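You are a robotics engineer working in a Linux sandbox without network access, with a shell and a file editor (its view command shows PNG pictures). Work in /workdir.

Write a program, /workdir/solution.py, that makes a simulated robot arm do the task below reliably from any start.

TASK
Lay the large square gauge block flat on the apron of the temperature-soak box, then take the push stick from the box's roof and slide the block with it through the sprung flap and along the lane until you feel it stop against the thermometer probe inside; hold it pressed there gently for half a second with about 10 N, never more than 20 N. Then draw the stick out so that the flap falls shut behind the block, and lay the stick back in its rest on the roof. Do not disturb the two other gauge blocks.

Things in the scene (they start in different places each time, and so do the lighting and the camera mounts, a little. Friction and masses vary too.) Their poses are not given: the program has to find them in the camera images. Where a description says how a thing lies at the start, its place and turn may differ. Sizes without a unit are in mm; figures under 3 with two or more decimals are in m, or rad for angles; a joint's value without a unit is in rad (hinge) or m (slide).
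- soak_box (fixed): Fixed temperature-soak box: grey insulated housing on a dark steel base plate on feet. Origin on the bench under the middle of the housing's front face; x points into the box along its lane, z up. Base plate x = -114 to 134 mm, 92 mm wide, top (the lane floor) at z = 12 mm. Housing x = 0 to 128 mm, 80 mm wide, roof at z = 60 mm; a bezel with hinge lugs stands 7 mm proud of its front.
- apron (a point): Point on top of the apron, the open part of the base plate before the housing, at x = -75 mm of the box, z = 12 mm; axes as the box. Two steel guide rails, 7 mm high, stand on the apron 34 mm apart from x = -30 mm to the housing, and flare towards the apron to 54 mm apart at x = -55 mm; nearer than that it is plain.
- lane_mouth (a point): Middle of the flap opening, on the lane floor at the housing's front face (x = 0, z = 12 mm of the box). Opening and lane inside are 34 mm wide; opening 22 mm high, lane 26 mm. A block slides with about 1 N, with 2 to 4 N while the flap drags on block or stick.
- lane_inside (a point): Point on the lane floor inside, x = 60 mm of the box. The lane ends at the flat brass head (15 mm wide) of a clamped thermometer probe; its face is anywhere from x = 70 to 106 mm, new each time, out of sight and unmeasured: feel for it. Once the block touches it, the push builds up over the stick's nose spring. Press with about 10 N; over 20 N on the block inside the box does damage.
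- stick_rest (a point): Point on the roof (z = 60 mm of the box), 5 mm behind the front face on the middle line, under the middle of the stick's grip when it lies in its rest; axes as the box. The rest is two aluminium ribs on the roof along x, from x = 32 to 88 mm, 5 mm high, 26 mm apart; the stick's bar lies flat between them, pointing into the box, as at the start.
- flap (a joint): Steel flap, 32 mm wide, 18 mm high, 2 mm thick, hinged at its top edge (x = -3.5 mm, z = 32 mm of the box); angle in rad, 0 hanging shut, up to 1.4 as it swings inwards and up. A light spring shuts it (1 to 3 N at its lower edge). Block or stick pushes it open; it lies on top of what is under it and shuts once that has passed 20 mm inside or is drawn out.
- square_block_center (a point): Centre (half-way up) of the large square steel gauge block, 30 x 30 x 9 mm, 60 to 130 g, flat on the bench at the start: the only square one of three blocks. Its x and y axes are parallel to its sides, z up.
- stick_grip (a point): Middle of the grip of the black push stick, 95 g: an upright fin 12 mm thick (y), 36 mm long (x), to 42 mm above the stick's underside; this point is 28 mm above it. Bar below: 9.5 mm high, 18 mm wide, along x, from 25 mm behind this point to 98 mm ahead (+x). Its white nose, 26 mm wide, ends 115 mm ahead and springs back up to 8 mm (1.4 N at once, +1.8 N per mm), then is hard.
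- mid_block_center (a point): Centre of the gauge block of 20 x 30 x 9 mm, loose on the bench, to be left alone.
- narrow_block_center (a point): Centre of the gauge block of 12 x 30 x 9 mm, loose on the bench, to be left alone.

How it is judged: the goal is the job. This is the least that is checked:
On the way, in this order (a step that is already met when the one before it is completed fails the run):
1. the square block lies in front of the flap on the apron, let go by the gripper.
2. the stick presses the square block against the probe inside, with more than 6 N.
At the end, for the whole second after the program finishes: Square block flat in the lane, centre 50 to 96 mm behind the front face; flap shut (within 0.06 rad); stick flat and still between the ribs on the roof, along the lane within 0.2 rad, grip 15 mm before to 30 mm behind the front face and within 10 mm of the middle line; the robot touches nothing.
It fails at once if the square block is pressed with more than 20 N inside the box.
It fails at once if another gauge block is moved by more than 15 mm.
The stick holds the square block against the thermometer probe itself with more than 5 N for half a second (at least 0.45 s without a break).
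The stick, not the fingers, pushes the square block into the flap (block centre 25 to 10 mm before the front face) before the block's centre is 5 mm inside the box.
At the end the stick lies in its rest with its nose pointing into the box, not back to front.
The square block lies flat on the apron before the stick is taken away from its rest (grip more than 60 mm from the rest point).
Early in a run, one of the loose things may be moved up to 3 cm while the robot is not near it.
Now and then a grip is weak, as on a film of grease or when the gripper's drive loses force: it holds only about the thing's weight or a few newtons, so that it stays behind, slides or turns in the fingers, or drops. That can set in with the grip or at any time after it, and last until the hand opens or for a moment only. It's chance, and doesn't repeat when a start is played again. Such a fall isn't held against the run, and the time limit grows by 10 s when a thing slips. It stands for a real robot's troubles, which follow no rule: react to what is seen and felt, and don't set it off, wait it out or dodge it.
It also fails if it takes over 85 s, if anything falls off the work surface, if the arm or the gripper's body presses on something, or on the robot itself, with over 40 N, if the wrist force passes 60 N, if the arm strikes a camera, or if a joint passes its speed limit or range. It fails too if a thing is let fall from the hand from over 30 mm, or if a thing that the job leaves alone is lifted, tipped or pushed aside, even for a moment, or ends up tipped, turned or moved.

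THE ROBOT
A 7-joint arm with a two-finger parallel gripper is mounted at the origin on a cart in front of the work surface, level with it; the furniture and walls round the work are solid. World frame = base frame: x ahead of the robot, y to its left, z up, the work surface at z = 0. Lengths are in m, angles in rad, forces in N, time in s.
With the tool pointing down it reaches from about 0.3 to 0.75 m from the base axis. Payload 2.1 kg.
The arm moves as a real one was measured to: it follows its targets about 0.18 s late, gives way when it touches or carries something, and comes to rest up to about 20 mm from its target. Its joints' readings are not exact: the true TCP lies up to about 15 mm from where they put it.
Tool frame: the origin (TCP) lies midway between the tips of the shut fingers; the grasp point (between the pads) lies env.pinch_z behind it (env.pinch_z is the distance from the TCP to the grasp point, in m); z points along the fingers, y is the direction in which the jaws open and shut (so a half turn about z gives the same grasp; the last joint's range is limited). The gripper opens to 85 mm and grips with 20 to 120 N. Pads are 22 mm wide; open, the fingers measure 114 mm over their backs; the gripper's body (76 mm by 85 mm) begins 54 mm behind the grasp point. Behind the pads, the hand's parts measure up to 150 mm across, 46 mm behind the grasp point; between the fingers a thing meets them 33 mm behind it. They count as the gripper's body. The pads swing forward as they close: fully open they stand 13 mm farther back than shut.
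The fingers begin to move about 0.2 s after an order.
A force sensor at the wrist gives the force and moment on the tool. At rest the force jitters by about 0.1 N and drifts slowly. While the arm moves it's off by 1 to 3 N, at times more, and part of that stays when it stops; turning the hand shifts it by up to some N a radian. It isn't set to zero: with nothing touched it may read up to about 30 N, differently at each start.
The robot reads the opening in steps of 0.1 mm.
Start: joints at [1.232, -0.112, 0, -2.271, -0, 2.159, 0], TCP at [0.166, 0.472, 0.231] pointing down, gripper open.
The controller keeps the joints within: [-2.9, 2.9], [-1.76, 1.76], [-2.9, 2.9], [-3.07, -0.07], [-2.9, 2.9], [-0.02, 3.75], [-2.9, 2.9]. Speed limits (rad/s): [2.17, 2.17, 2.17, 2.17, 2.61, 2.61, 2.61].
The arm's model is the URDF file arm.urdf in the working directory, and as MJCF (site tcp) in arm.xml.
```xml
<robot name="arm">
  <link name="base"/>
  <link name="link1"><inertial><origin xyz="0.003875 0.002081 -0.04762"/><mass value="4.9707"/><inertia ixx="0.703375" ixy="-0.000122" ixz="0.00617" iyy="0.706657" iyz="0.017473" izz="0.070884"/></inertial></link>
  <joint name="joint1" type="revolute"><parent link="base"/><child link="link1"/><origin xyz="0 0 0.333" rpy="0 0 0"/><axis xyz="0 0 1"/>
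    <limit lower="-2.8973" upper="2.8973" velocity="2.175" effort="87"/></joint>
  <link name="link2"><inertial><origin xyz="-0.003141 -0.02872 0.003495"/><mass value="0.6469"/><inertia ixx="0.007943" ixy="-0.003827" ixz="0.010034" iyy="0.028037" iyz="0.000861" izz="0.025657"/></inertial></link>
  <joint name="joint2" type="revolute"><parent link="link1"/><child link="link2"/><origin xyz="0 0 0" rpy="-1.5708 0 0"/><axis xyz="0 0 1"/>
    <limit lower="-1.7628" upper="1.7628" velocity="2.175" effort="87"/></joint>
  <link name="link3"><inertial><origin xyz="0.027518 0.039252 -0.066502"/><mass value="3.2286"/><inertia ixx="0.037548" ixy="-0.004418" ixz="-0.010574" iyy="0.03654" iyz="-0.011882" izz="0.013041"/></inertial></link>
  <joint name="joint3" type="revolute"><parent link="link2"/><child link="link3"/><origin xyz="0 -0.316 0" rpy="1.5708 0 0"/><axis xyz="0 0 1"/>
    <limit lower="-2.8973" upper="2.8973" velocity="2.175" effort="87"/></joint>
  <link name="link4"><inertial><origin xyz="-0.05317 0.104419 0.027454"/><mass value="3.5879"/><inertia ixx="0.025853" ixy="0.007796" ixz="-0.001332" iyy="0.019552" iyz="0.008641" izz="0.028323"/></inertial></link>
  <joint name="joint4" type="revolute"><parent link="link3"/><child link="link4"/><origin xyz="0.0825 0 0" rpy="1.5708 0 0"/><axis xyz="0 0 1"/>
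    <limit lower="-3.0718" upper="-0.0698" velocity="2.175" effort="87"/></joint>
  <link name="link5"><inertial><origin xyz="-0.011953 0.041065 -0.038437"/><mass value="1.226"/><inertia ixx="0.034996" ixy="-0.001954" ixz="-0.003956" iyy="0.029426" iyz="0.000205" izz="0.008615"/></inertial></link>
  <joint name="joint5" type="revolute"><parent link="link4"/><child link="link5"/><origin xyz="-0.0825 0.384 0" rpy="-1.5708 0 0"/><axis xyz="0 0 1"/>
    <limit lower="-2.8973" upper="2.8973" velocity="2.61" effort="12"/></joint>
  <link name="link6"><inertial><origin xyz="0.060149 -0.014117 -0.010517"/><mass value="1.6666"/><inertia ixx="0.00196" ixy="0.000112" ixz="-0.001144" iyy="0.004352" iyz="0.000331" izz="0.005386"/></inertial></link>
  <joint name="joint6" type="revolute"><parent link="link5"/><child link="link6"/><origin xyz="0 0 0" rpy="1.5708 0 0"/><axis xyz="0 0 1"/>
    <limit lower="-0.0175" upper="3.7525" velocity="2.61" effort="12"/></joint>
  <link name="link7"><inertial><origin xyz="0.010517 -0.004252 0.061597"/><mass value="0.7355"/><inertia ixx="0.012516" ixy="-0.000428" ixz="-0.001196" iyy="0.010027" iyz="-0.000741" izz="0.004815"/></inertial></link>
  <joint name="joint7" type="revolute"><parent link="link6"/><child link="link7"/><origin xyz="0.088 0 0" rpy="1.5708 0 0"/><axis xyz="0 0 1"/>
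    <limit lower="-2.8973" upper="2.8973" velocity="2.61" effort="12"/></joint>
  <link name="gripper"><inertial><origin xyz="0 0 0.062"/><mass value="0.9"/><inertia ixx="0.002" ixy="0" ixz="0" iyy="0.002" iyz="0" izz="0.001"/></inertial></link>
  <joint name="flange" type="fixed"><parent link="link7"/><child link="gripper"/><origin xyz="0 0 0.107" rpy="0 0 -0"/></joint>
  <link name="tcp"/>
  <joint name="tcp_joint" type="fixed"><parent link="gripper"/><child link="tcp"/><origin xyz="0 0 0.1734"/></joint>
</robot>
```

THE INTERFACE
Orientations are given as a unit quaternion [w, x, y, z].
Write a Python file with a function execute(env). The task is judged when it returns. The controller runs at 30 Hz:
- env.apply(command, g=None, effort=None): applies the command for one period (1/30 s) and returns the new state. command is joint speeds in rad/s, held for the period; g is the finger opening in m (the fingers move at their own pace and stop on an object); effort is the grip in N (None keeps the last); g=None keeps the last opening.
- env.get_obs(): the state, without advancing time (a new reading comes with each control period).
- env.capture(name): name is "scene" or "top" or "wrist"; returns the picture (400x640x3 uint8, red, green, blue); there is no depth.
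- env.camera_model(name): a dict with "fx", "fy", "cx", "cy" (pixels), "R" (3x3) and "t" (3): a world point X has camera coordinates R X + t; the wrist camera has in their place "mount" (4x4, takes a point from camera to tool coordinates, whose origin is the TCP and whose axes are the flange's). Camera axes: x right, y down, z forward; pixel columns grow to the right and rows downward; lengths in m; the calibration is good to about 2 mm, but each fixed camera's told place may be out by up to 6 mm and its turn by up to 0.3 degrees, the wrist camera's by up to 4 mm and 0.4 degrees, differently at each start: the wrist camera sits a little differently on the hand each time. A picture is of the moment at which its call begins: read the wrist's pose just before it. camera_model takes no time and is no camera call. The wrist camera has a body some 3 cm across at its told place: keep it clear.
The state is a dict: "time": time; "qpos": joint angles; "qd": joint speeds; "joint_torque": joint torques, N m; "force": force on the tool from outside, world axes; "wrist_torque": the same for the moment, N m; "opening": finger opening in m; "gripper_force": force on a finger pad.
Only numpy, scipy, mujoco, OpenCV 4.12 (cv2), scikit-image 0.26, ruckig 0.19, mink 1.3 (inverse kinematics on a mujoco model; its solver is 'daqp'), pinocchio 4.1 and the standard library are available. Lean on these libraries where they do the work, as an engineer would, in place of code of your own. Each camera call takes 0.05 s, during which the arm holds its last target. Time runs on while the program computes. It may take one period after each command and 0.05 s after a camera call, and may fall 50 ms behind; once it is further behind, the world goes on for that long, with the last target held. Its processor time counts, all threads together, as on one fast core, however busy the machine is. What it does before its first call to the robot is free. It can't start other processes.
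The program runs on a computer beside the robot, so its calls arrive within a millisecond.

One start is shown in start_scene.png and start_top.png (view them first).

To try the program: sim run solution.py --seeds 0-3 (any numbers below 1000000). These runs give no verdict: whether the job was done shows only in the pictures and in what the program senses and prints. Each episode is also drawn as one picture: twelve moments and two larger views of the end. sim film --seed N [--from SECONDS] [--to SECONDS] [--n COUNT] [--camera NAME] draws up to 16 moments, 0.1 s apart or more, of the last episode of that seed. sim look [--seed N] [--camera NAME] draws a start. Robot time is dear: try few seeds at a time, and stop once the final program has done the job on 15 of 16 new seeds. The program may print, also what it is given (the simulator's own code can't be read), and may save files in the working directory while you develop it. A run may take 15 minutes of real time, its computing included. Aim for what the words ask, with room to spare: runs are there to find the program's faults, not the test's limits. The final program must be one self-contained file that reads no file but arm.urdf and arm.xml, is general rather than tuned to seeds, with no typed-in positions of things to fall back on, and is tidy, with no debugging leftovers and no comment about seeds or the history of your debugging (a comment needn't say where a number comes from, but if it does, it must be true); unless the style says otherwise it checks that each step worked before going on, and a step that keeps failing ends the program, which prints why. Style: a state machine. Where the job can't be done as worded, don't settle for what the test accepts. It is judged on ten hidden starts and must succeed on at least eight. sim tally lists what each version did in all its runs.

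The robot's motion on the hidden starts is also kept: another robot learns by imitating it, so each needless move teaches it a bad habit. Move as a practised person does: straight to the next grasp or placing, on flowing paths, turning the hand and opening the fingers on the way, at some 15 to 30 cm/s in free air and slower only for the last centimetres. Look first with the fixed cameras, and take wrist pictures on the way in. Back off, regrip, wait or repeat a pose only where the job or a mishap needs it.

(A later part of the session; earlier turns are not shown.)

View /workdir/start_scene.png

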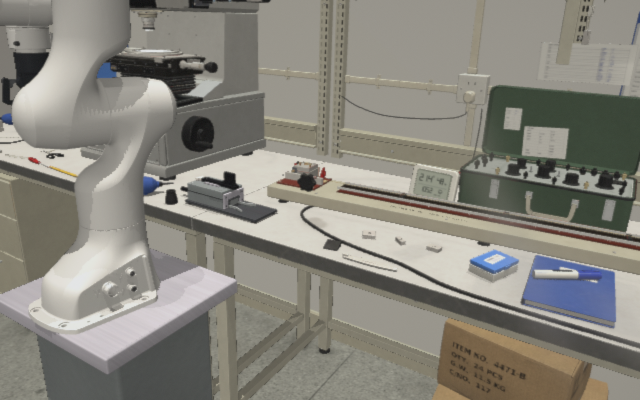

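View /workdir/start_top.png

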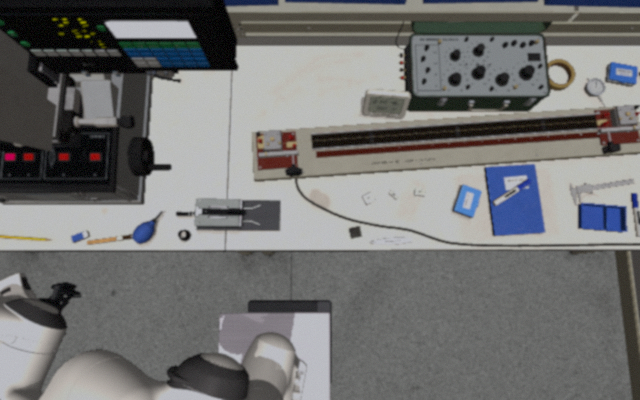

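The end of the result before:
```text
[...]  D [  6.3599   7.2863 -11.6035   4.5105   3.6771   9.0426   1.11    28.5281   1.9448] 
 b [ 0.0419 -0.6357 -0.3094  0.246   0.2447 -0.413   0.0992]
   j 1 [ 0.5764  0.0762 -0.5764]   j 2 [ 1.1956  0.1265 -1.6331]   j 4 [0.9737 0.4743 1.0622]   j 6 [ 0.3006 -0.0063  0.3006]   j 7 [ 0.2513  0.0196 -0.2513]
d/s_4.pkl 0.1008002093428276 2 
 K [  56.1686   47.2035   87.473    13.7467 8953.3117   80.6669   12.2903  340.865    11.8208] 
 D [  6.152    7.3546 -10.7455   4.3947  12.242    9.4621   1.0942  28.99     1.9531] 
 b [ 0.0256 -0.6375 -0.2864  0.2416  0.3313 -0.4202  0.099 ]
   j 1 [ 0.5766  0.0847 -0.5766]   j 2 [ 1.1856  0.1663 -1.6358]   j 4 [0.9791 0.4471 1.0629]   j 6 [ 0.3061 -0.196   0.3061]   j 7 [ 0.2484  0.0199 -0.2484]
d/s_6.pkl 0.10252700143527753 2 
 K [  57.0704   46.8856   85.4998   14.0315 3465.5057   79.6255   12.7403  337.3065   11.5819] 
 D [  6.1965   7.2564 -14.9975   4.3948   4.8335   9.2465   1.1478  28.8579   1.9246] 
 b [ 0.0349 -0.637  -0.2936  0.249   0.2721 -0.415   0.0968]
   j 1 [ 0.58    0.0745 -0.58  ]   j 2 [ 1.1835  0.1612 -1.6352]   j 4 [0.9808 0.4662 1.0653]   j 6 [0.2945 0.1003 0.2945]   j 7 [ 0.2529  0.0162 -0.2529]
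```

```bash
cd /workdir; cat > osim.py <<'E'
from lib import *
class Sim:
    def __init__(s,x,q0):
        s.m=mujoco.MjModel.from_xml_path('/workdir/arm.xml'); s.m.opt.timestep=1/300; s.m.opt.gravity[:]=0; s.m.opt.integrator=3
        s.K=x[:7];s.Kx=np.repeat(x[7:9],3);s.D=x[9:16];s.Dx=np.repeat(x[16:18],3);s.m.dof_frictionloss[:]=x[18:25];s.b=x[25:32];s.tau=x[32]
        s.m.dof_damping[:]=s.D; s.m.dof_solimp[:,:2]=.999; s.m.dof_solref[:,0]=.008; s.m.dof_armature[:]+=0.02
        s.d=mujoco.MjData(s.m); s.d.qpos[:]=q0; s.qt=q0.copy(); s.f=q0.copy(); s.J=np.zeros((6,7)); s.ext=np.zeros(3)
    def step(s,v,n=10):
        for i in range(n):
            s.qt=s.qt+v/300; s.f+=(s.qt-s.f)*min(1,1/300/s.tau)
            mujoco.mj_step1(s.m,s.d); J=s.J; mujoco.mj_jacSite(s.m,s.d,J[:3],J[3:],0); e=s.f-s.d.qpos
            s.d.qfrc_applied[:]=s.K*e+J.T@(s.Kx*(J@e)-s.Dx*(J@s.d.qvel))+s.b+s.d.qfrc_bias+J[:3].T@s.ext
            mujoco.mj_step2(s.m,s.d)
def replay(x,l,q0):
    s=Sim(x,q0); prev=q0; tp=l[0][1]['time']-1/30; out=[]
    for qt,o in l:
        n=round((o['time']-tp)*300)-10
        if n>0: s.step(np.zeros(7),n)
        s.step((qt-prev)*30); prev=qt; tp=o['time']; out.append(s.d.qpos-o['qpos'])
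    return np.array(out)
x0=np.r_[40,30,50,25,35,25,10,400,15,4,6,5,5,3,2,1,37,2,.55,1.15,.8,1.05,.5,.5,.5,0,.7,0,-.5,0,0,0,.02]
if __name__=='__main__':
    from scipy.optimize import least_squares
    D=[]
    for f in ('d/p1.pkl','d/s_4.pkl'):
        c,l,p=pickle.load(open(f,'rb')); D.append((l,p[0][1]['qpos']))
    sc=np.where(np.arange(33)//1>=25,.7,abs(x0)*.4); sc[32]=.02
    fun=lambda z:np.r_[np.concatenate([replay(x0+z*sc,l,q0)[::3].ravel() for l,q0 in D])/.004,z]
    r=least_squares(fun,np.zeros(33),diff_step=None,x_scale=1,max_nfev=12,jac=lambda z:(lambda f0:np.array([(fun(z+.03*e)-f0)/.03 for e in np.eye(33)]).T)(fun(z)),bounds=(np.where(np.arange(33)==32,-.9,-2.3),10))
    x=x0+r.x*sc; np.save('dyn.npy',x); print(x[:9],x[9:18],x[18:25],x[25:],sep='\n'); print([replay(x,l,q0).std(0) for l,q0 in D],[replay(x0,l,q0).std(0) for l,q0 in D])
E
time python osim.py
```

```bash
cd /workdir; cat >> lib.py <<'E'
def cam_of(cams,name,o):
    c=cams[name]; K=np.array([[c['fx'],0,c['cx']],[0,c['fy'],c['cy']],[0,0,1]])
    if name!='wrist': return K,np.array(c['R']),np.array(c['t'])
    p,R=fk(o['qpos']); M=c['mount']; Rc=R@M[:3,:3]; pc=p+R@M[:3,3]; return K,Rc.T,-Rc.T@pc
def rect(img,cam,c,z,n,res,yaw=0):
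    K,R,t=cam; cs,sn=np.cos(yaw),np.sin(yaw); ex=np.array([cs,sn,0])*res; ey=np.array([sn,-cs,0])*res
    o=np.array([c[0],c[1],z])-ex*(n[0]-1)/2-ey*(n[1]-1)/2
    H=K@np.c_[R@ex,R@ey,R@o+t]; return cv2.warpPerspective(img,H,n,flags=cv2.INTER_CUBIC|cv2.WARP_INVERSE_MAP)
def back(cam,uv,z):
    K,R,t=cam; r=R.T@np.linalg.solve(K,[*uv,1]); c=-R.T@t; return c+r*(z-c[2])/r[2]
E
python -c "
from lib import *
o=[]
for f,i,uv in (('s_8',12,(295,187)),('s_20',12,(328,245)),('s_6',10,(170,154)),('p1',15,(285,280)),('s_6',12,(160,186)),('s_6',12,(275,102))):
    c,l,p=pickle.load(open(f'd/{f}.pkl','rb')); cam=cam_of(c,'wrist',p[i][1]); X=back(cam,uv,.009); print(X)
    a=rect(p[i][2][...,::-1].copy(),cam,X,.009,(600,600),.0001).astype(float); o.append(np.clip((a-np.median(a))*3+150,0,255))
cv2.imwrite('m.png',np.vstack([np.hstack(o[:3]),np.hstack(o[3:])]))
o=[]
for f in ('p1','s_20','s_4','s_9'):
    c,l,p=pickle.load(open(f'd/{f}.pkl','rb')); print(c['wrist']['mount'][:3,3],Rot.from_matrix(c['wrist']['mount'][:3,:3]).as_euler('xyz',degrees=True))
    i=3 if f=='p1' else 6
    o.append(cv2.resize(p[i][2][:,190:410,::-1],None,fx=2.3,fy=2.3,interpolation=cv2.INTER_CUBIC))
cv2.imwrite('m2.png',(255*(np.hstack(o)/255)**.6))
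"
```

View /workdir/m.png

View /workdir/m2.png

```text
[ 47.4718  35.706   61.0274  29.2949  34.9989  34.0852   9.0142 275.3931  16.499 ]
[ 5.0793  6.2882  5.2491  5.388   3.0071  2.796   0.8556 24.9641  2.1432]
[0.6046 1.1536 0.7105 0.9911 0.5791 0.7443 0.5008]
[ 0.3809  0.9369 -0.2561 -0.733   0.2317  0.0189  0.0478  0.0715]
[array([0.0012, 0.0012, 0.0008, 0.0015, 0.0001, 0.0012, 0.0008]), array([0.0009, 0.0012, 0.0012, 0.0014, 0.    , 0.0018, 0.0004])] [array([0.0114, 0.0065, 0.0017, 0.0055, 0.0016, 0.0081, 0.014 ]), array([0.0135, 0.0054, 0.0017, 0.0058, 0.0008, 0.0072, 0.018 ])]

real	0m38.131s
user	0m40.598s
sys	0m0.201s
```

```text
[ 0.4778 -0.3882  0.009 ]
[ 0.4885 -0.3507  0.009 ]
[ 0.5313 -0.366   0.009 ]
[ 0.5188 -0.3414  0.009 ]
[ 0.5307 -0.4406  0.009 ]
[ 0.453  -0.4276  0.009 ]
[-0.0669  0.0217 -0.1421] [-15.4373  -0.0585 -90.0219]
[-0.0669  0.0217 -0.1421] [-15.4373  -0.0585 -90.0219]
[-0.0669  0.0217 -0.1421] [-15.4373  -0.0585 -90.0219]
[-0.0669  0.0217 -0.1421] [-15.4373  -0.0585 -90.0219]
[ WARN:0@0.571] global loadsave.cpp:1063 imwrite_ Unsupported depth image for selected encoder is fallbacked to CV_8U.
```

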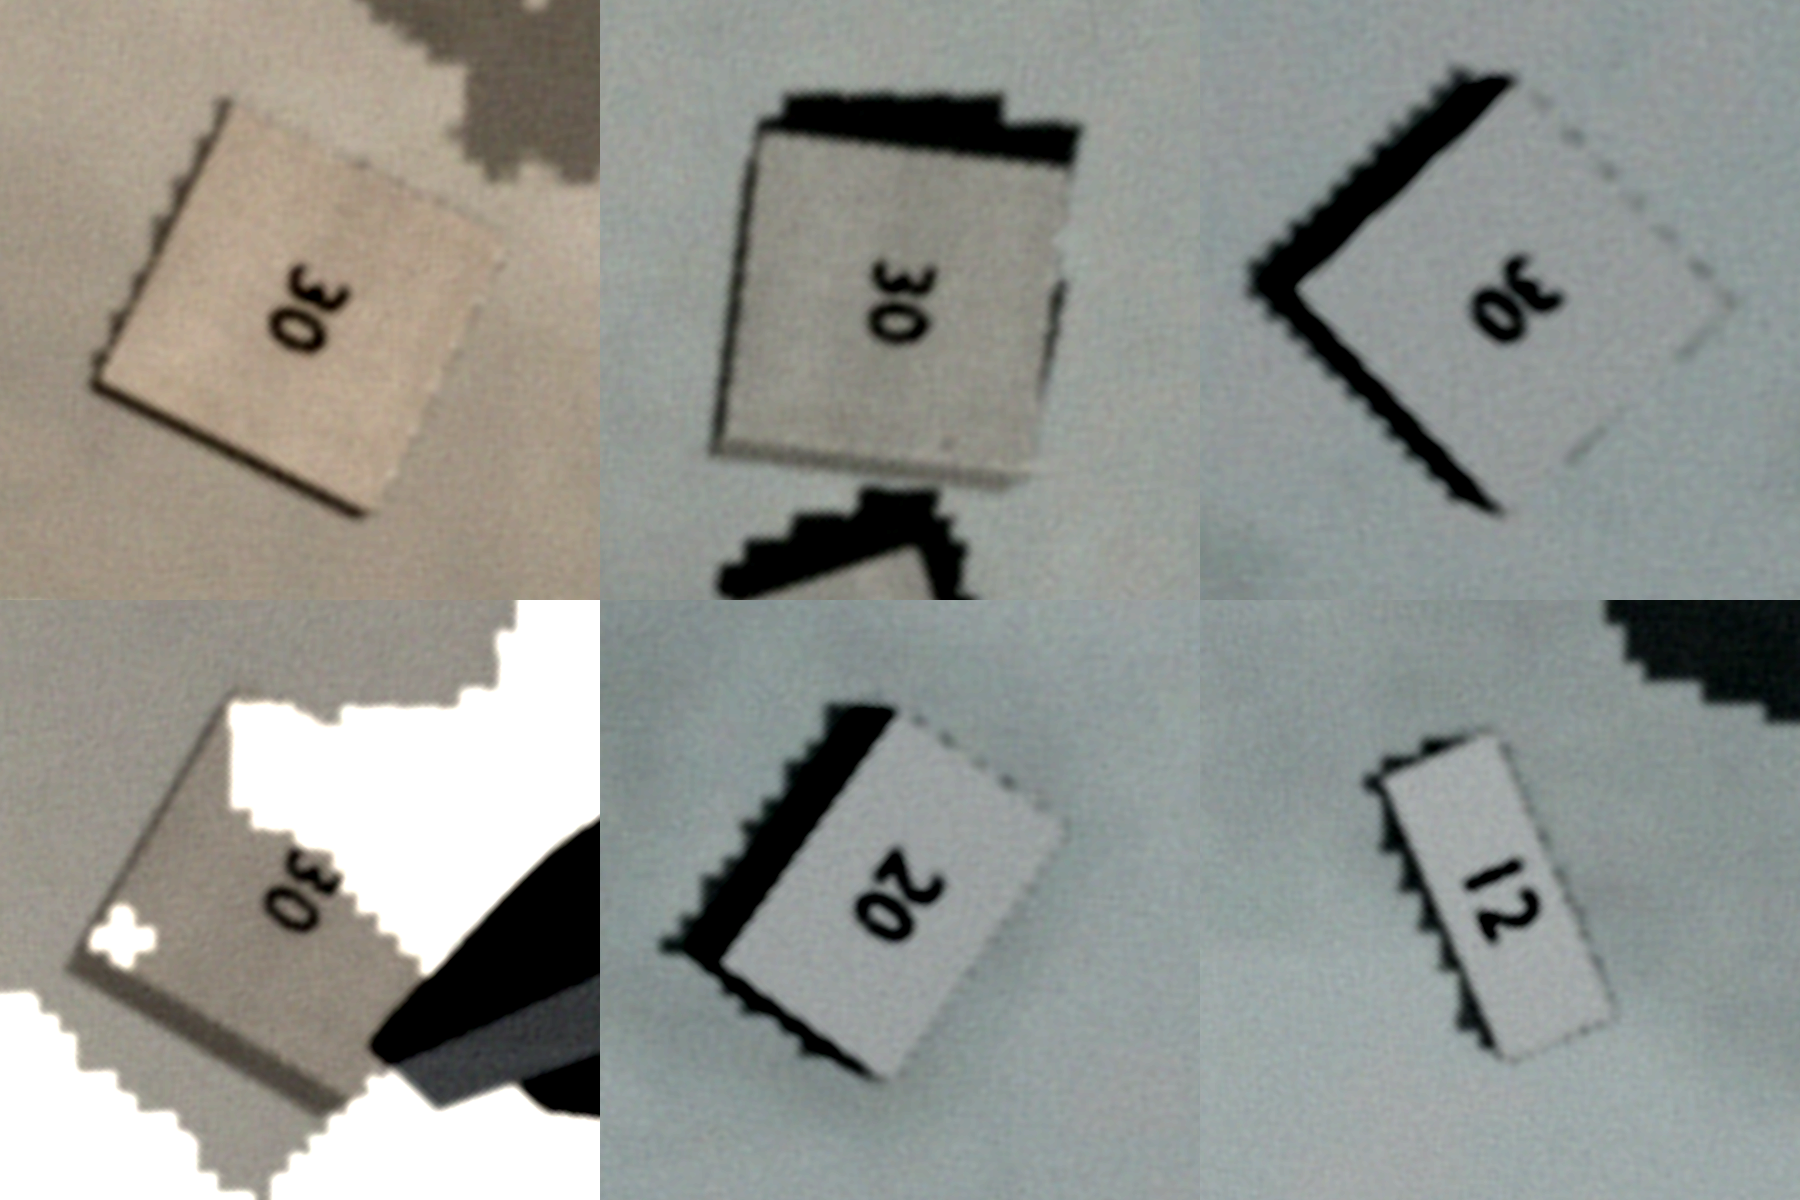

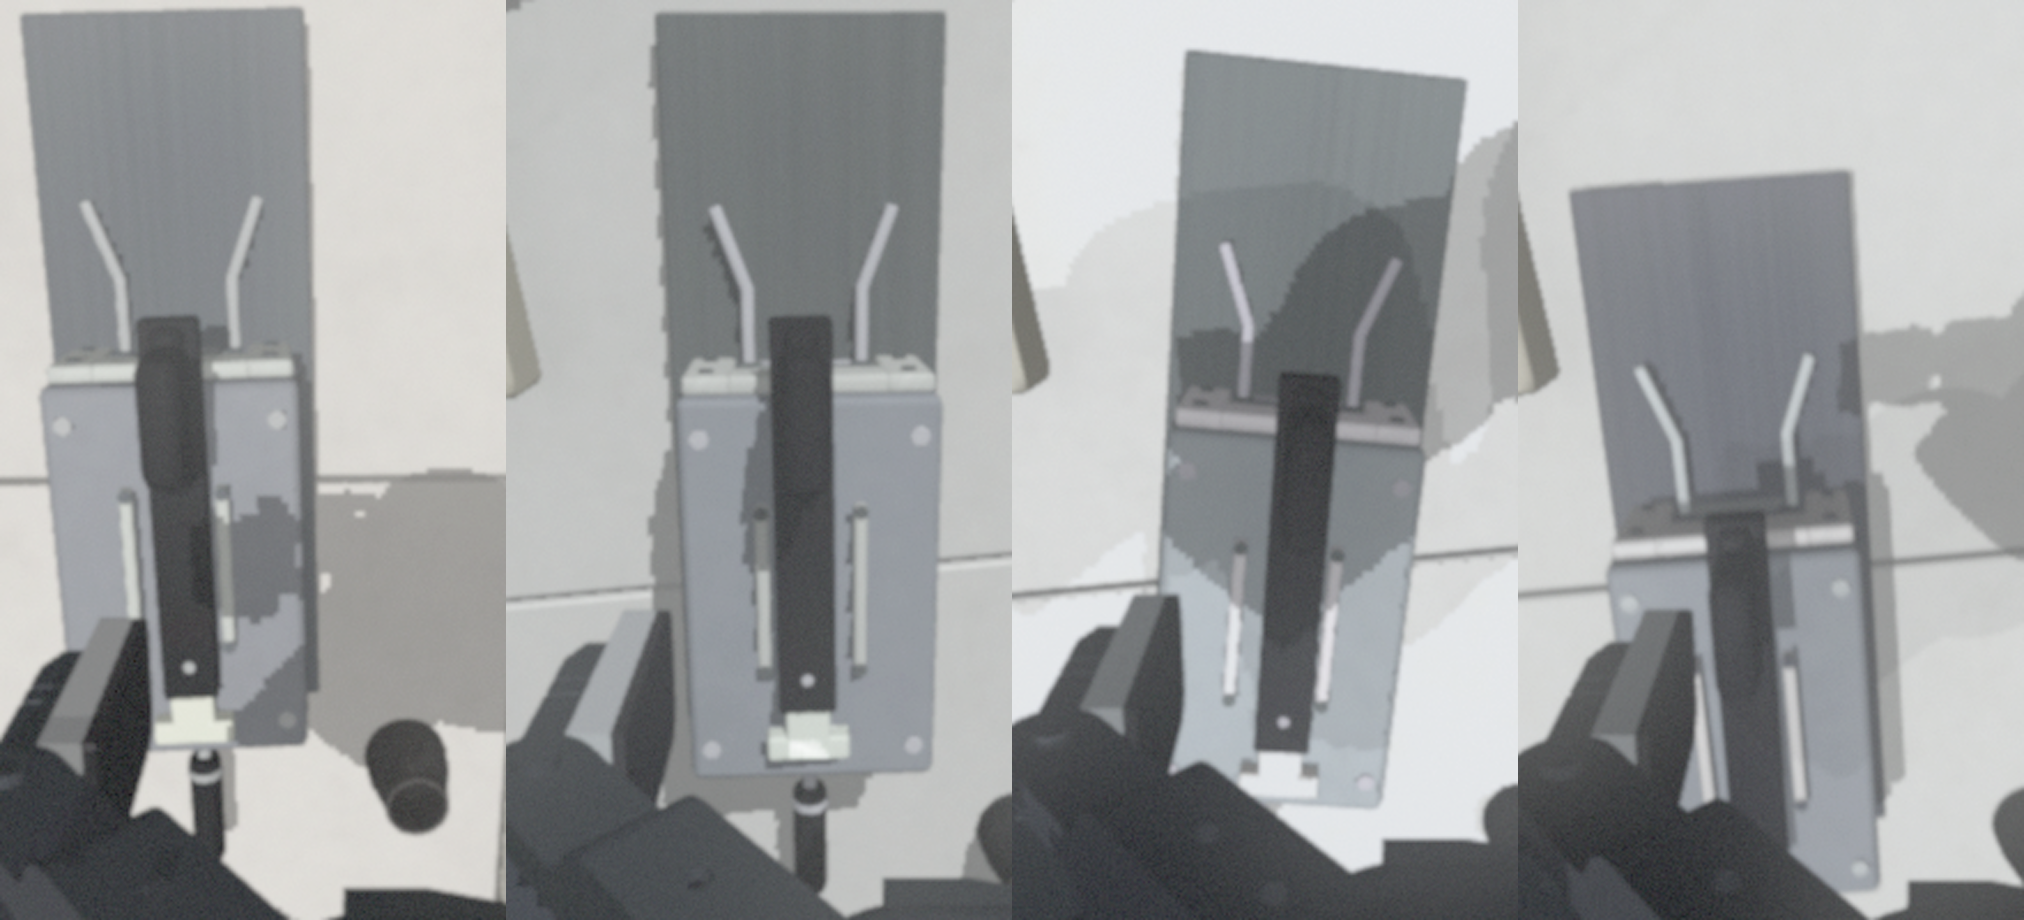

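```bash
cd /workdir; python -c "
from lib import *
o=[]
for f in ('s_4','s_6','s_8','s_9','s_20'):
    c,l,p=pickle.load(open(f'd/{f}.pkl','rb')); im=p[4][2][...,::-1]; print(p[4][1]['opening'],c['wrist']['cx'],c['wrist']['cy'],c['wrist']['fx'])
    im=(255*(im/255)**.55).astype(np.uint8); im=cv2.resize(im,None,fx=4,fy=4,interpolation=cv2.INTER_CUBIC)
    M=np.linalg.inv(c['wrist']['mount']); w=c['wrist']
    for s in (1,-1):
      for X in [(-11,42.7,-13),(11,42.7,-13),(-11,42.7,-50.5),(-11,50,-13),(11,42.7,-50.5)]:
        x=M@np.r_[np.array(X)*[1,s,1]/1e3,1]; u=np.array([w['fx']*x[0]/x[2]+w['cx'],w['fy']*x[1]/x[2]+w['cy']]); cv2.circle(im,tuple(((u+.5)*4).astype(int)),4,(0,0,255),-1)
    o.append(np.hstack([im[980:1600,680:1140],im[980:1600,1900:2440]]))
o.append(o[0]*0)
cv2.imwrite('m.png',np.vstack([np.hstack(o[i:i+2]) for i in (0,2,4)]))
"
```

View /workdir/m.png

```text
0.085386 320.0268134637426 202.00153359844606 395.00825522967244
0.085386 320.0268134637426 202.00153359844606 395.00825522967244
0.085386 320.0268134637426 202.00153359844606 395.00825522967244
0.085386 320.0268134637426 202.00153359844606 395.00825522967244
0.085386 320.0268134637426 202.00153359844606 395.00825522967244
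```

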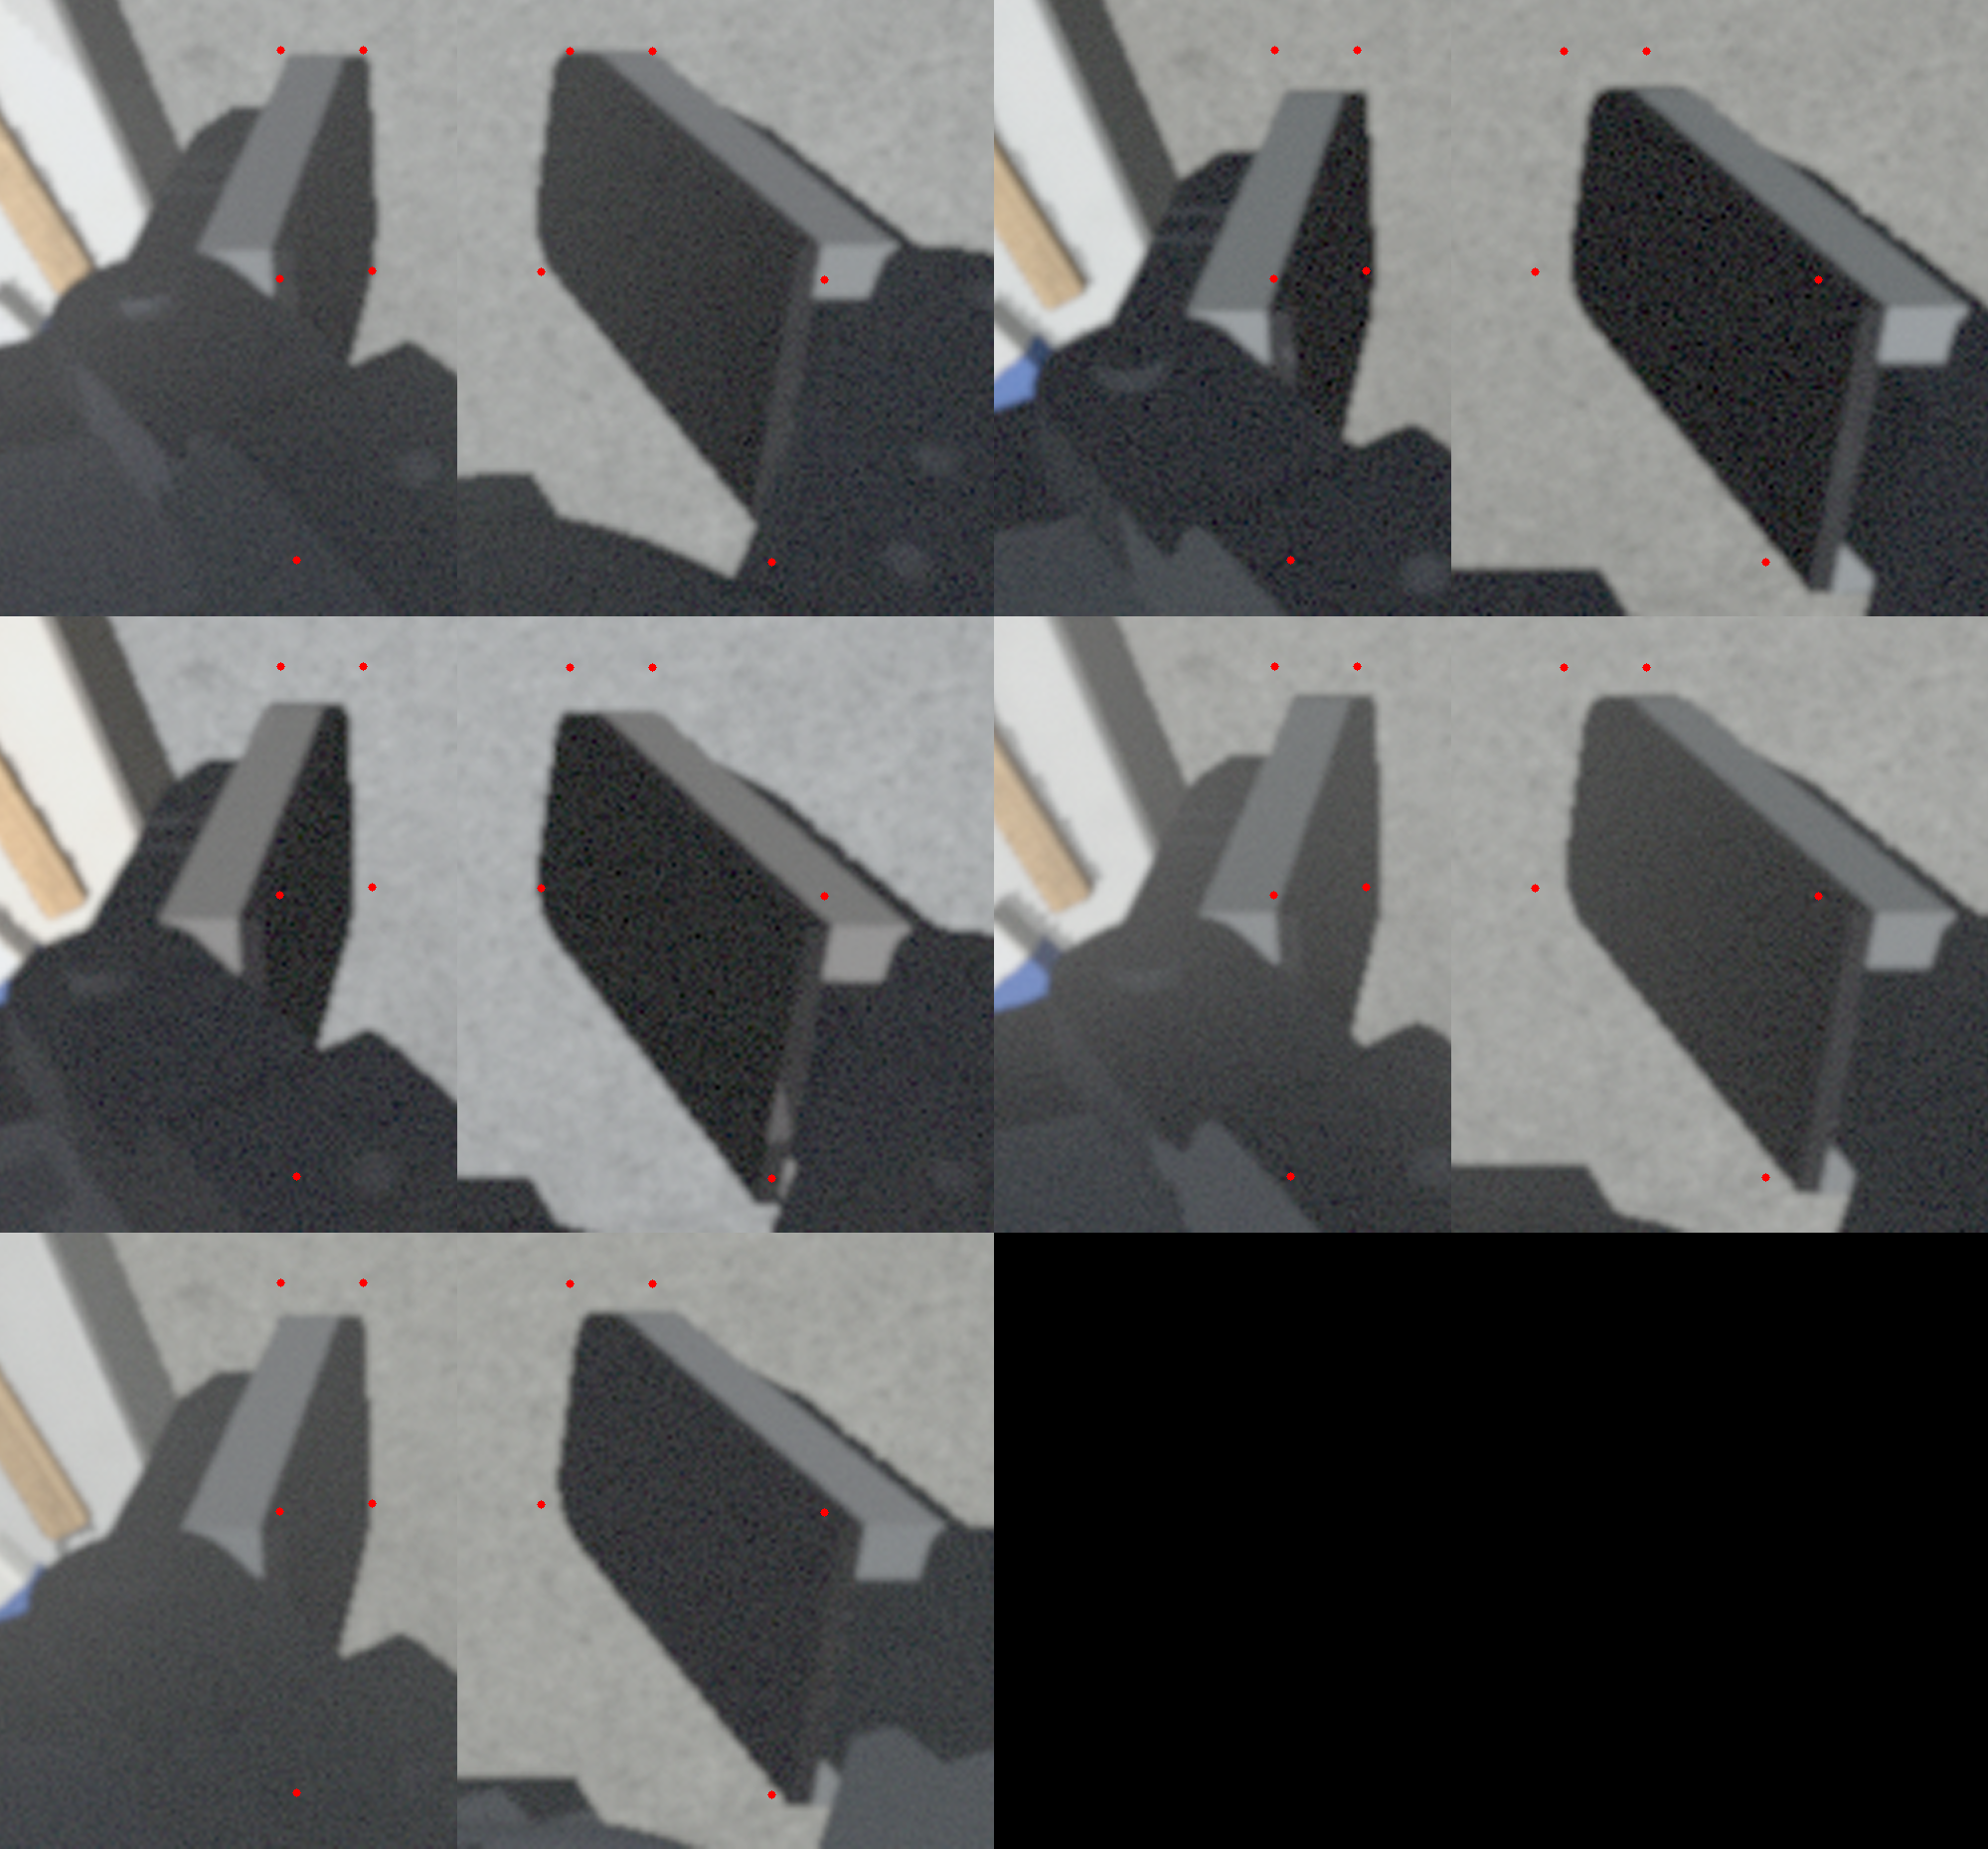

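```bash
cd /workdir; mkdir -p src; cat > src/a_head.py <<'E'
"""Put the square gauge block into the soak box with the push stick.

The job is a state machine (class Job). It stands on three helpers: Arm (smooth, closed-loop
motion), Scene (a Kalman filter over the arm's calibration and the poses of the things, fed by
wrist pictures) and the first look with the top camera (find_box, find_blocks).
Lengths are in m, unless multiplied by MM.
"""
import cv2
import mink
import mujoco
import numpy as np
from scipy.spatial.transform import Rotation

cv2.setNumThreads(1)

MM = 1e-3
DT = 1 / 30
REACH = (0.30, 0.75)

# The things, each in its own frame. The stick's origin is its grip point.
FLOOR, ROOF, BLOCK_HEIGHT, BLOCK_SIDE = 12 * MM, 60 * MM, 9 * MM, 30 * MM
APRON_X, REST_X, PROBE_X = -75 * MM, -5 * MM, (70 * MM, 106 * MM)
BLOCK_WIDTH = {"30": 30 * MM, "20": 20 * MM, "12": 12 * MM}
GRIP_HEIGHT, NOSE_X, FIN_WIDTH = 28 * MM, 115 * MM, 12 * MM
PLATE = np.array([[-114, -46, 6], [134, 46, 12]]) * MM
HOUSING = np.array([[-7, -40, 12], [128, 40, 60]]) * MM
BAR = np.array([[-25, -9, -28], [98, 9, -18.5]]) * MM
FIN = np.array([[-18, -6, -18.5], [18, 6, 14]]) * MM
STICK_DOT = np.array([86, 0, -18.5]) * MM


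# ---------------------------------------------------------------- geometry

def frame(xyz=(0, 0, 0), yaw=0.0, pitch=0.0, roll=0.0):
    T = np.eye(4)
    T[:3, :3] = Rotation.from_euler("ZYX", [yaw, pitch, roll]).as_matrix()
    T[:3, 3] = xyz
    return T


def angles(T):
    """Yaw, pitch and roll of a frame."""
    return Rotation.from_matrix(T[:3, :3]).as_euler("ZYX")


def carry(T, points):
    return np.asarray(points) @ T[:3, :3].T + T[:3, 3]


def shifted(T, step):
    """T moved by step[:3] and turned about its own origin by the rotation vector step[3:]."""
    out = T.copy()
    out[:3, :3] = Rotation.from_rotvec(step[3:]).as_matrix() @ T[:3, :3]
    out[:3, 3] += step[:3]
    return out


def wrap(angle, period=2 * np.pi):
    return (angle + period / 2) % period - period / 2


inv = np.linalg.inv
norm = np.linalg.norm
DOWN = frame(roll=np.pi)


class Kinematics:
    def __init__(self):
        self.model = mujoco.MjModel.from_xml_path("arm.xml")
        self.data = mujoco.MjData(self.model)

    def __call__(self, q):
        """The tool's frame and its Jacobian."""
        model, data = self.model, self.data
        data.qpos[:] = q
        mujoco.mj_kinematics(model, data)
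        mujoco.mj_comPos(model, data)
        T, J = np.eye(4), np.zeros((6, 7))
        T[:3, :3], T[:3, 3] = data.site_xmat[0].reshape(3, 3), data.site_xpos[0]
        mujoco.mj_jacSite(model, data, J[:3], J[3:], 0)
        return T, J

    def inertia(self):
        """Mass matrix at the joint angles last asked for."""
        M = np.zeros((7, 7))
        mujoco.mj_fwdPosition(self.model, self.data)
        for row, unit in zip(M, np.eye(7)):
            mujoco.mj_mulM(self.model, self.data, row, unit)
        return M


class Camera:
    def __init__(self, model, pose=None):
        self.K = np.array([[model["fx"], 0, model["cx"]], [0, model["fy"], model["cy"]], [0, 0, 1]])
        if pose is None:
            pose = np.eye(4)
            pose[:3, :3], pose[:3, 3] = model["R"], model["t"]
            pose = inv(pose)
        self.pose, self.eye = pose, pose[:3, 3]
        self.P = self.K @ inv(pose)[:3]

    def project(self, points):
        h = np.asarray(points) @ self.P[:, :3].T + self.P[:, 3]
        return h[..., :2] / np.maximum(h[..., 2:], 0.01)

    def lift(self, pixel, z):
        """Where a pixel's ray meets the level plane at height z."""
        ray = self.pose[:3, :3] @ np.linalg.solve(self.K, [*pixel, 1])
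        return self.eye + ray * (z - self.eye[2]) / ray[2]

    def rectify(self, image, corner, step, size):
        """Map of the level plane through corner; columns run along world x, rows along world y."""
        H = self.P @ np.array([[step, 0, corner[0]], [0, step, corner[1]], [0, 0, corner[2]], [0, 0, 1]])
        return cv2.warpPerspective(image, H, size, flags=cv2.INTER_LINEAR | cv2.WARP_INVERSE_MAP)


def sample(image, pixels):
    flat = pixels.reshape(-1, pixels.shape[-2], 2).astype(np.float32)
    out = cv2.remap(image, flat, None, cv2.INTER_LINEAR, borderMode=cv2.BORDER_REPLICATE)
    return out.reshape(pixels.shape[:-1] + image.shape[2:])


def peaks(score, radius, least):
    """(column, row) of the local maxima above least, best first."""
    top = cv2.dilate(score, np.ones((2 * radius + 1,) * 2, np.uint8))
    rows, cols = np.nonzero((score >= top) & (score > least))
    return np.c_[cols, rows][np.argsort(-score[rows, cols])]


def blur(image, sigma):
    return cv2.GaussianBlur(image, (0, 0), sigma)


E
cat > src/b_top.py <<'E'
# ---------------------------------------------------------------- first look, from above

class BenchMap:
    """The top camera's view of the bench within reach; shade is 1 on the bare bench."""
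    STEP, SIZE = 2 * MM, (280, 750)

    def __init__(self, image, camera, z):
        self.camera = camera
        self.corner = np.array([0.22, -REACH[1], z])
        colour = camera.rectify(image.astype(np.float32), self.corner, self.STEP, self.SIZE) + 1
        rows, cols = np.indices(colour.shape[:2])
        radius = norm(self.place(np.dstack([cols, rows])), axis=2)
        self.in_reach = (radius > REACH[0]) & (radius < REACH[1])
        near = colour[self.in_reach][::7]
        bright = near[near.sum(1) > np.percentile(near.sum(1), 75)]
        colour /= np.median(bright, axis=0)
        self.shade = colour.mean(2)
        smooth = blur(colour, 1.0)
        tint = abs(np.log(smooth[..., 0] / smooth[..., 2]))
        self.clutter = (self.shade < 0.6) | (tint > 0.11)

    def place(self, cell):
        return self.corner[:2] + np.asarray(cell) * self.STEP

    def cell(self, xy):
        return (np.asarray(xy) - self.corner[:2]) / self.STEP


def find_box(bench):
    """Frame of the soak box and the quality of the match: a dark plate with the black stick on it."""
    step = 2 * bench.STEP
    shade = cv2.resize(bench.shade, None, fx=0.5, fy=0.5, interpolation=cv2.INTER_AREA)
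    dark, black = np.clip((0.8 - shade) / 0.15, 0, 1), np.clip((0.4 - shade) / 0.2, 0, 1)
    ys, xs = (np.indices((81, 81)) - 40) * step
    best = (-np.inf, None, None)
    for yaw in np.radians(np.arange(0, 360, 4)):
        x, y = xs * np.cos(yaw) + ys * np.sin(yaw), abs(ys * np.cos(yaw) - xs * np.sin(yaw))
        outside = np.maximum(np.maximum(PLATE[0, 0] - x, x - PLATE[1, 0]), y - PLATE[1, 1])
        apron = x < 0

        def mean_over(region):
            return (region / region.sum()).astype(np.float32)

        inner, rim = (outside < 0) & (outside > -0.016), (outside > 0) & (outside < 0.016)
        outline = mean_over(inner) + mean_over(inner & apron) - mean_over(rim) - mean_over(rim & apron)
        roof = (x > 0) & (x < 0.09)
        stick = mean_over(roof & (y < 0.008)) - mean_over(roof & (y > 0.018) & (y < 0.034))
        score = cv2.filter2D(dark, -1, outline / 2) + 0.3 * cv2.filter2D(black, -1, stick)
        _, value, _, cell = cv2.minMaxLoc(score, bench.in_reach[::2, ::2].astype(np.uint8))
        if value > best[0]:
            best = (value, cell, yaw)
    value, cell, yaw = best
    return frame([*bench.place(2 * np.array(cell) + 0.5), 0], yaw), value


def find_blocks(bench):
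    """Places that may hold the square block, likeliest first, as (merit, xy, yaw).

    Each small dark spot is taken for a label, and the patch round it is fitted with the picture
    of each size of block: a top face, a label and four rims (side faces or shadows).
    """
    shade = bench.shade
    free = cv2.erode((~bench.clutter).astype(np.uint8), np.ones((7, 7), np.uint8)).astype(np.float32)
    spot = blur(shade, 2.6) - blur(shade, 1.0)
    roomy = (cv2.blur(free, (11, 11)) > 0.8) & (cv2.blur(free, (25, 25)) > 0.6)
    roomy &= bench.in_reach & (cv2.blur(shade, (15, 15)) > 0.8)
    grid = np.indices((27, 27)).reshape(2, -1)[::-1].T - 13.0
    grid = grid[norm(grid, axis=1) < 13.5]
    xs, ys = grid.T * bench.STEP

    def inside(distance):
        return 1 / (1 + np.exp(np.clip(distance / (1.3 * MM), -30, 30)))

    shapes, bases = [], []
    for name, width in BLOCK_WIDTH.items():
        for yaw in np.radians(np.arange(0, 90 if name == "30" else 180, 7.5)):
            u, v = xs * np.cos(yaw) + ys * np.sin(yaw), ys * np.cos(yaw) - xs * np.sin(yaw)
            du, dv = abs(u) - BLOCK_SIDE / 2, abs(v) - width / 2
            rims = [inside(abs(s * a - half - 1.2 * MM) - 1.2 * MM) * inside(across - 1 * MM)
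                    for a, half, across in ((u, BLOCK_SIDE / 2, dv), (v, width / 2, du)) for s in (1, -1)]
            label = np.exp(-(u / (4.6 * MM)) ** 2 - (v / (4.6 * MM)) ** 2)
            bases.append([np.ones_like(u), xs / 0.03, ys / 0.03, inside(du) * inside(dv), label, *rims])
            shapes.append((name, yaw))
    bases = np.array(bases, np.float32)
    square = np.array([name == "30" for name, _ in shapes])
    shifts = (np.indices((5, 5)).reshape(2, -1).T - 2) * 0.5
    found = []
    for cell in peaks(spot * roomy, 2, 0.006)[:40]:
        weight = sample(free, (cell + grid)[None])[0]
        patches = sample(shade, cell + shifts[:, None] + grid) * weight
        A = bases * weight
        gram, moment = A @ A.transpose(0, 2, 1) + 1e-3 * np.eye(9), (A @ patches.T).astype(float)
        energy = (patches.astype(float) ** 2).sum(1)
        plain = energy - (moment[0, :3] * np.linalg.solve(gram[0, :3, :3], moment[0, :3])).sum(0)
        fit = np.linalg.solve(gram, moment)
        left = (energy - (moment * fit).sum(1)) / plain
        left[fit[:, 4] > -0.03] = 1
        shape, shift = np.unravel_index(left[square].argmin(), left[square].shape)
        as_square, as_other = left[square].min(), left[~square].min()
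        merit = np.log(as_other / as_square) - 0.5 * np.log(as_square)
        found.append((merit, bench.place(cell + shifts[shift]), shapes[shape][1]))
    return sorted(found, key=lambda entry: -entry[0])


E
cat > ttop.py <<'E'
import sys,time,pickle,glob
exec(open('src/a_head.py').read()+open('src/b_top.py').read())
c,l,p=pickle.load(open('d/p1.pkl','rb')); ref=p[0][2]; cam0=Camera(c['top'])
sift=cv2.SIFT_create(); mask=np.zeros((400,640),np.uint8); mask[100:255,250:]=1; mask[200:255,:200]=1
k0,d0=sift.detectAndCompute(cv2.resize(ref,None,fx=2,fy=2),cv2.resize(mask,None,fx=2,fy=2))
def cam_for(img):
    k,dd=sift.detectAndCompute(cv2.resize(img,None,fx=2,fy=2),None); ms=[a for a,b in cv2.BFMatcher().knnMatch(d0,dd,2) if a.distance<.75*b.distance]
    X=np.array([cam0.lift(np.array(k0[a.queryIdx].pt)/2-.25,.015) for a in ms]); u=np.array([np.array(k[a.trainIdx].pt)/2-.25 for a in ms])
    ok,r,t,_=cv2.solvePnPRansac(X,u,cam0.K,None,cv2.Rodrigues(np.array(c['top']['R']))[0],np.array(c['top']['t']).copy().reshape(3,1),True,reprojectionError=1.5)
    return Camera(dict(c['top'],R=cv2.Rodrigues(r)[0],t=t.ravel()))
out=[]
for s in range(int(sys.argv[1]),int(sys.argv[2])):
    img=cv2.imread(f'looks/top_{s}.png')[...,::-1].copy(); cam=cam_for(img)
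    t=time.process_time(); b=BenchMap(img,cam,.012); T,v=find_box(b); t1=time.process_time(); F=find_blocks(b); t2=time.process_time()
    print(s,'%.2f'%v,T[:2,3].round(3),np.degrees(angles(T)[0]).round(),[(round(f[0],2),*f[1].round(3).tolist()) for f in F[:3]],len(F),'%.2f %.2f'%(t1-t,t2-t1))
    S=3; im=cv2.resize(np.clip((b.shade-.6)*500,0,255).astype(np.uint8),None,fx=S,fy=S,interpolation=cv2.INTER_CUBIC); im=np.dstack([im]*3)
    im[...,0][cv2.resize(b.clutter.astype(np.uint8),None,fx=S,fy=S)>0]=120
    def poly(T,P,col): cv2.polylines(im,[((b.cell(carry(T,P)[:,:2])+.5)*S).astype(np.int32)],True,col,1)
    poly(T,[[-.114,-.046,0],[-.114,.046,0],[.134,.046,0],[.16,0,0],[.134,-.046,0]],(0,255,0))
    for f,col in zip(F,[(0,0,255)]): poly(frame([*f[1],0],f[2]),np.array([[-1,-1,0],[-1,1,0],[1,1,0],[1,-1,0]])*.024,col)
    im=np.ascontiguousarray(im[220:580,330:1560].transpose(1,0,2)[::-1,::-1]); im=cv2.resize(im,None,fx=.8,fy=.8); cv2.putText(im,str(s),(5,20),0,.7,(0,255,255),2); out.append(im)
cv2.imwrite('m.png',np.vstack([np.hstack(out[i:i+2]) for i in range(0,len(out),2)]))
E
python ttop.py 0 16
```

View /workdir/m.png

```text
0 0.97 [0.481 0.127] 76.0 [(np.float64(1.51), 0.507, -0.306), (np.float64(0.47), 0.538, 0.208), (np.float64(0.39), 0.49, -0.301)] 40 0.62 0.05
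1 1.03 [0.457 0.111] 88.0 [(np.float64(1.28), 0.48, -0.316), (np.float64(0.58), 0.34, -0.294), (np.float64(0.47), 0.438, 0.349)] 40 0.61 0.04
2 0.91 [0.433 0.111] 80.0 [(np.float64(2.28), 0.486, -0.312), (np.float64(0.42), 0.358, -0.304), (np.float64(0.31), 0.477, -0.324)] 40 0.62 0.05
3 0.97 [0.457 0.119] 84.0 [(np.float64(1.37), 0.487, -0.378), (np.float64(0.27), 0.49, 0.258), (np.float64(0.25), 0.504, 0.256)] 40 0.61 0.04
4 1.00 [0.449 0.091] 80.0 [(np.float64(1.64), 0.498, -0.237), (np.float64(0.67), 0.349, -0.279), (np.float64(0.37), 0.353, -0.349)] 40 0.61 0.04
5 1.02 [0.457 0.183] 80.0 [(np.float64(1.55), 0.488, -0.456), (np.float64(0.79), 0.349, -0.276), (np.float64(0.44), 0.353, -0.353)] 40 0.62 0.04
6 0.86 [0.473 0.115] 84.0 [(np.float64(1.45), 0.497, -0.345), (np.float64(0.63), 0.349, -0.278), (np.float64(0.49), 0.439, 0.353)] 40 0.62 0.04
7 0.95 [0.477 0.159] 80.0 [(np.float64(1.47), 0.49, -0.272), (np.float64(0.58), 0.347, -0.278), (np.float64(0.39), 0.538, 0.292)] 40 0.60 0.04
8 0.96 [0.461 0.167] 88.0 [(np.float64(1.42), 0.452, -0.376), (np.float64(0.49), 0.347, -0.278), (np.float64(0.49), 0.382, 0.571)] 40 0.60 0.04
9 1.00 [0.477 0.127] 88.0 [(np.float64(1.3), 0.514, -0.2), (np.float64(0.61), 0.502, -0.31), (np.float64(0.45), 0.437, 0.351)] 40 0.63 0.04
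10 0.92 [0.453 0.139] 80.0 [(np.float64(1.09), 0.444, -0.425), (np.float64(0.36), 0.488, 0.274), (np.float64(0.33), 0.466, 0.277)] 40 0.63 0.04
11 0.83 [0.461 0.151] 76.0 [(np.float64(1.05), 0.468, -0.322), (np.float64(0.29), 0.375, 0.157), (np.float64(0.28), 0.487, -0.464)] 40 0.63 0.04
12 0.97 [0.441 0.115] 80.0 [(np.float64(1.38), 0.515, -0.272), (np.float64(0.6), 0.347, -0.281), (np.float64(0.45), 0.44, 0.362)] 40 0.64 0.05
13 0.90 [0.465 0.199] 80.0 [(np.float64(1.54), 0.494, -0.215), (np.float64(0.47), 0.516, 0.272), (np.float64(0.46), 0.514, 0.258)] 40 0.65 0.05
14 1.02 [0.465 0.131] 88.0 [(np.float64(0.78), 0.455, -0.38), (np.float64(0.42), 0.34, -0.374), (np.float64(0.37), 0.492, 0.27)] 40 0.64 0.04
15 0.86 [0.457 0.079] 80.0 [(np.float64(0.48), 0.348, -0.276), (np.float64(0.41), 0.351, -0.323), (np.float64(0.34), 0.514, 0.14)] 40 0.64 0.05
```

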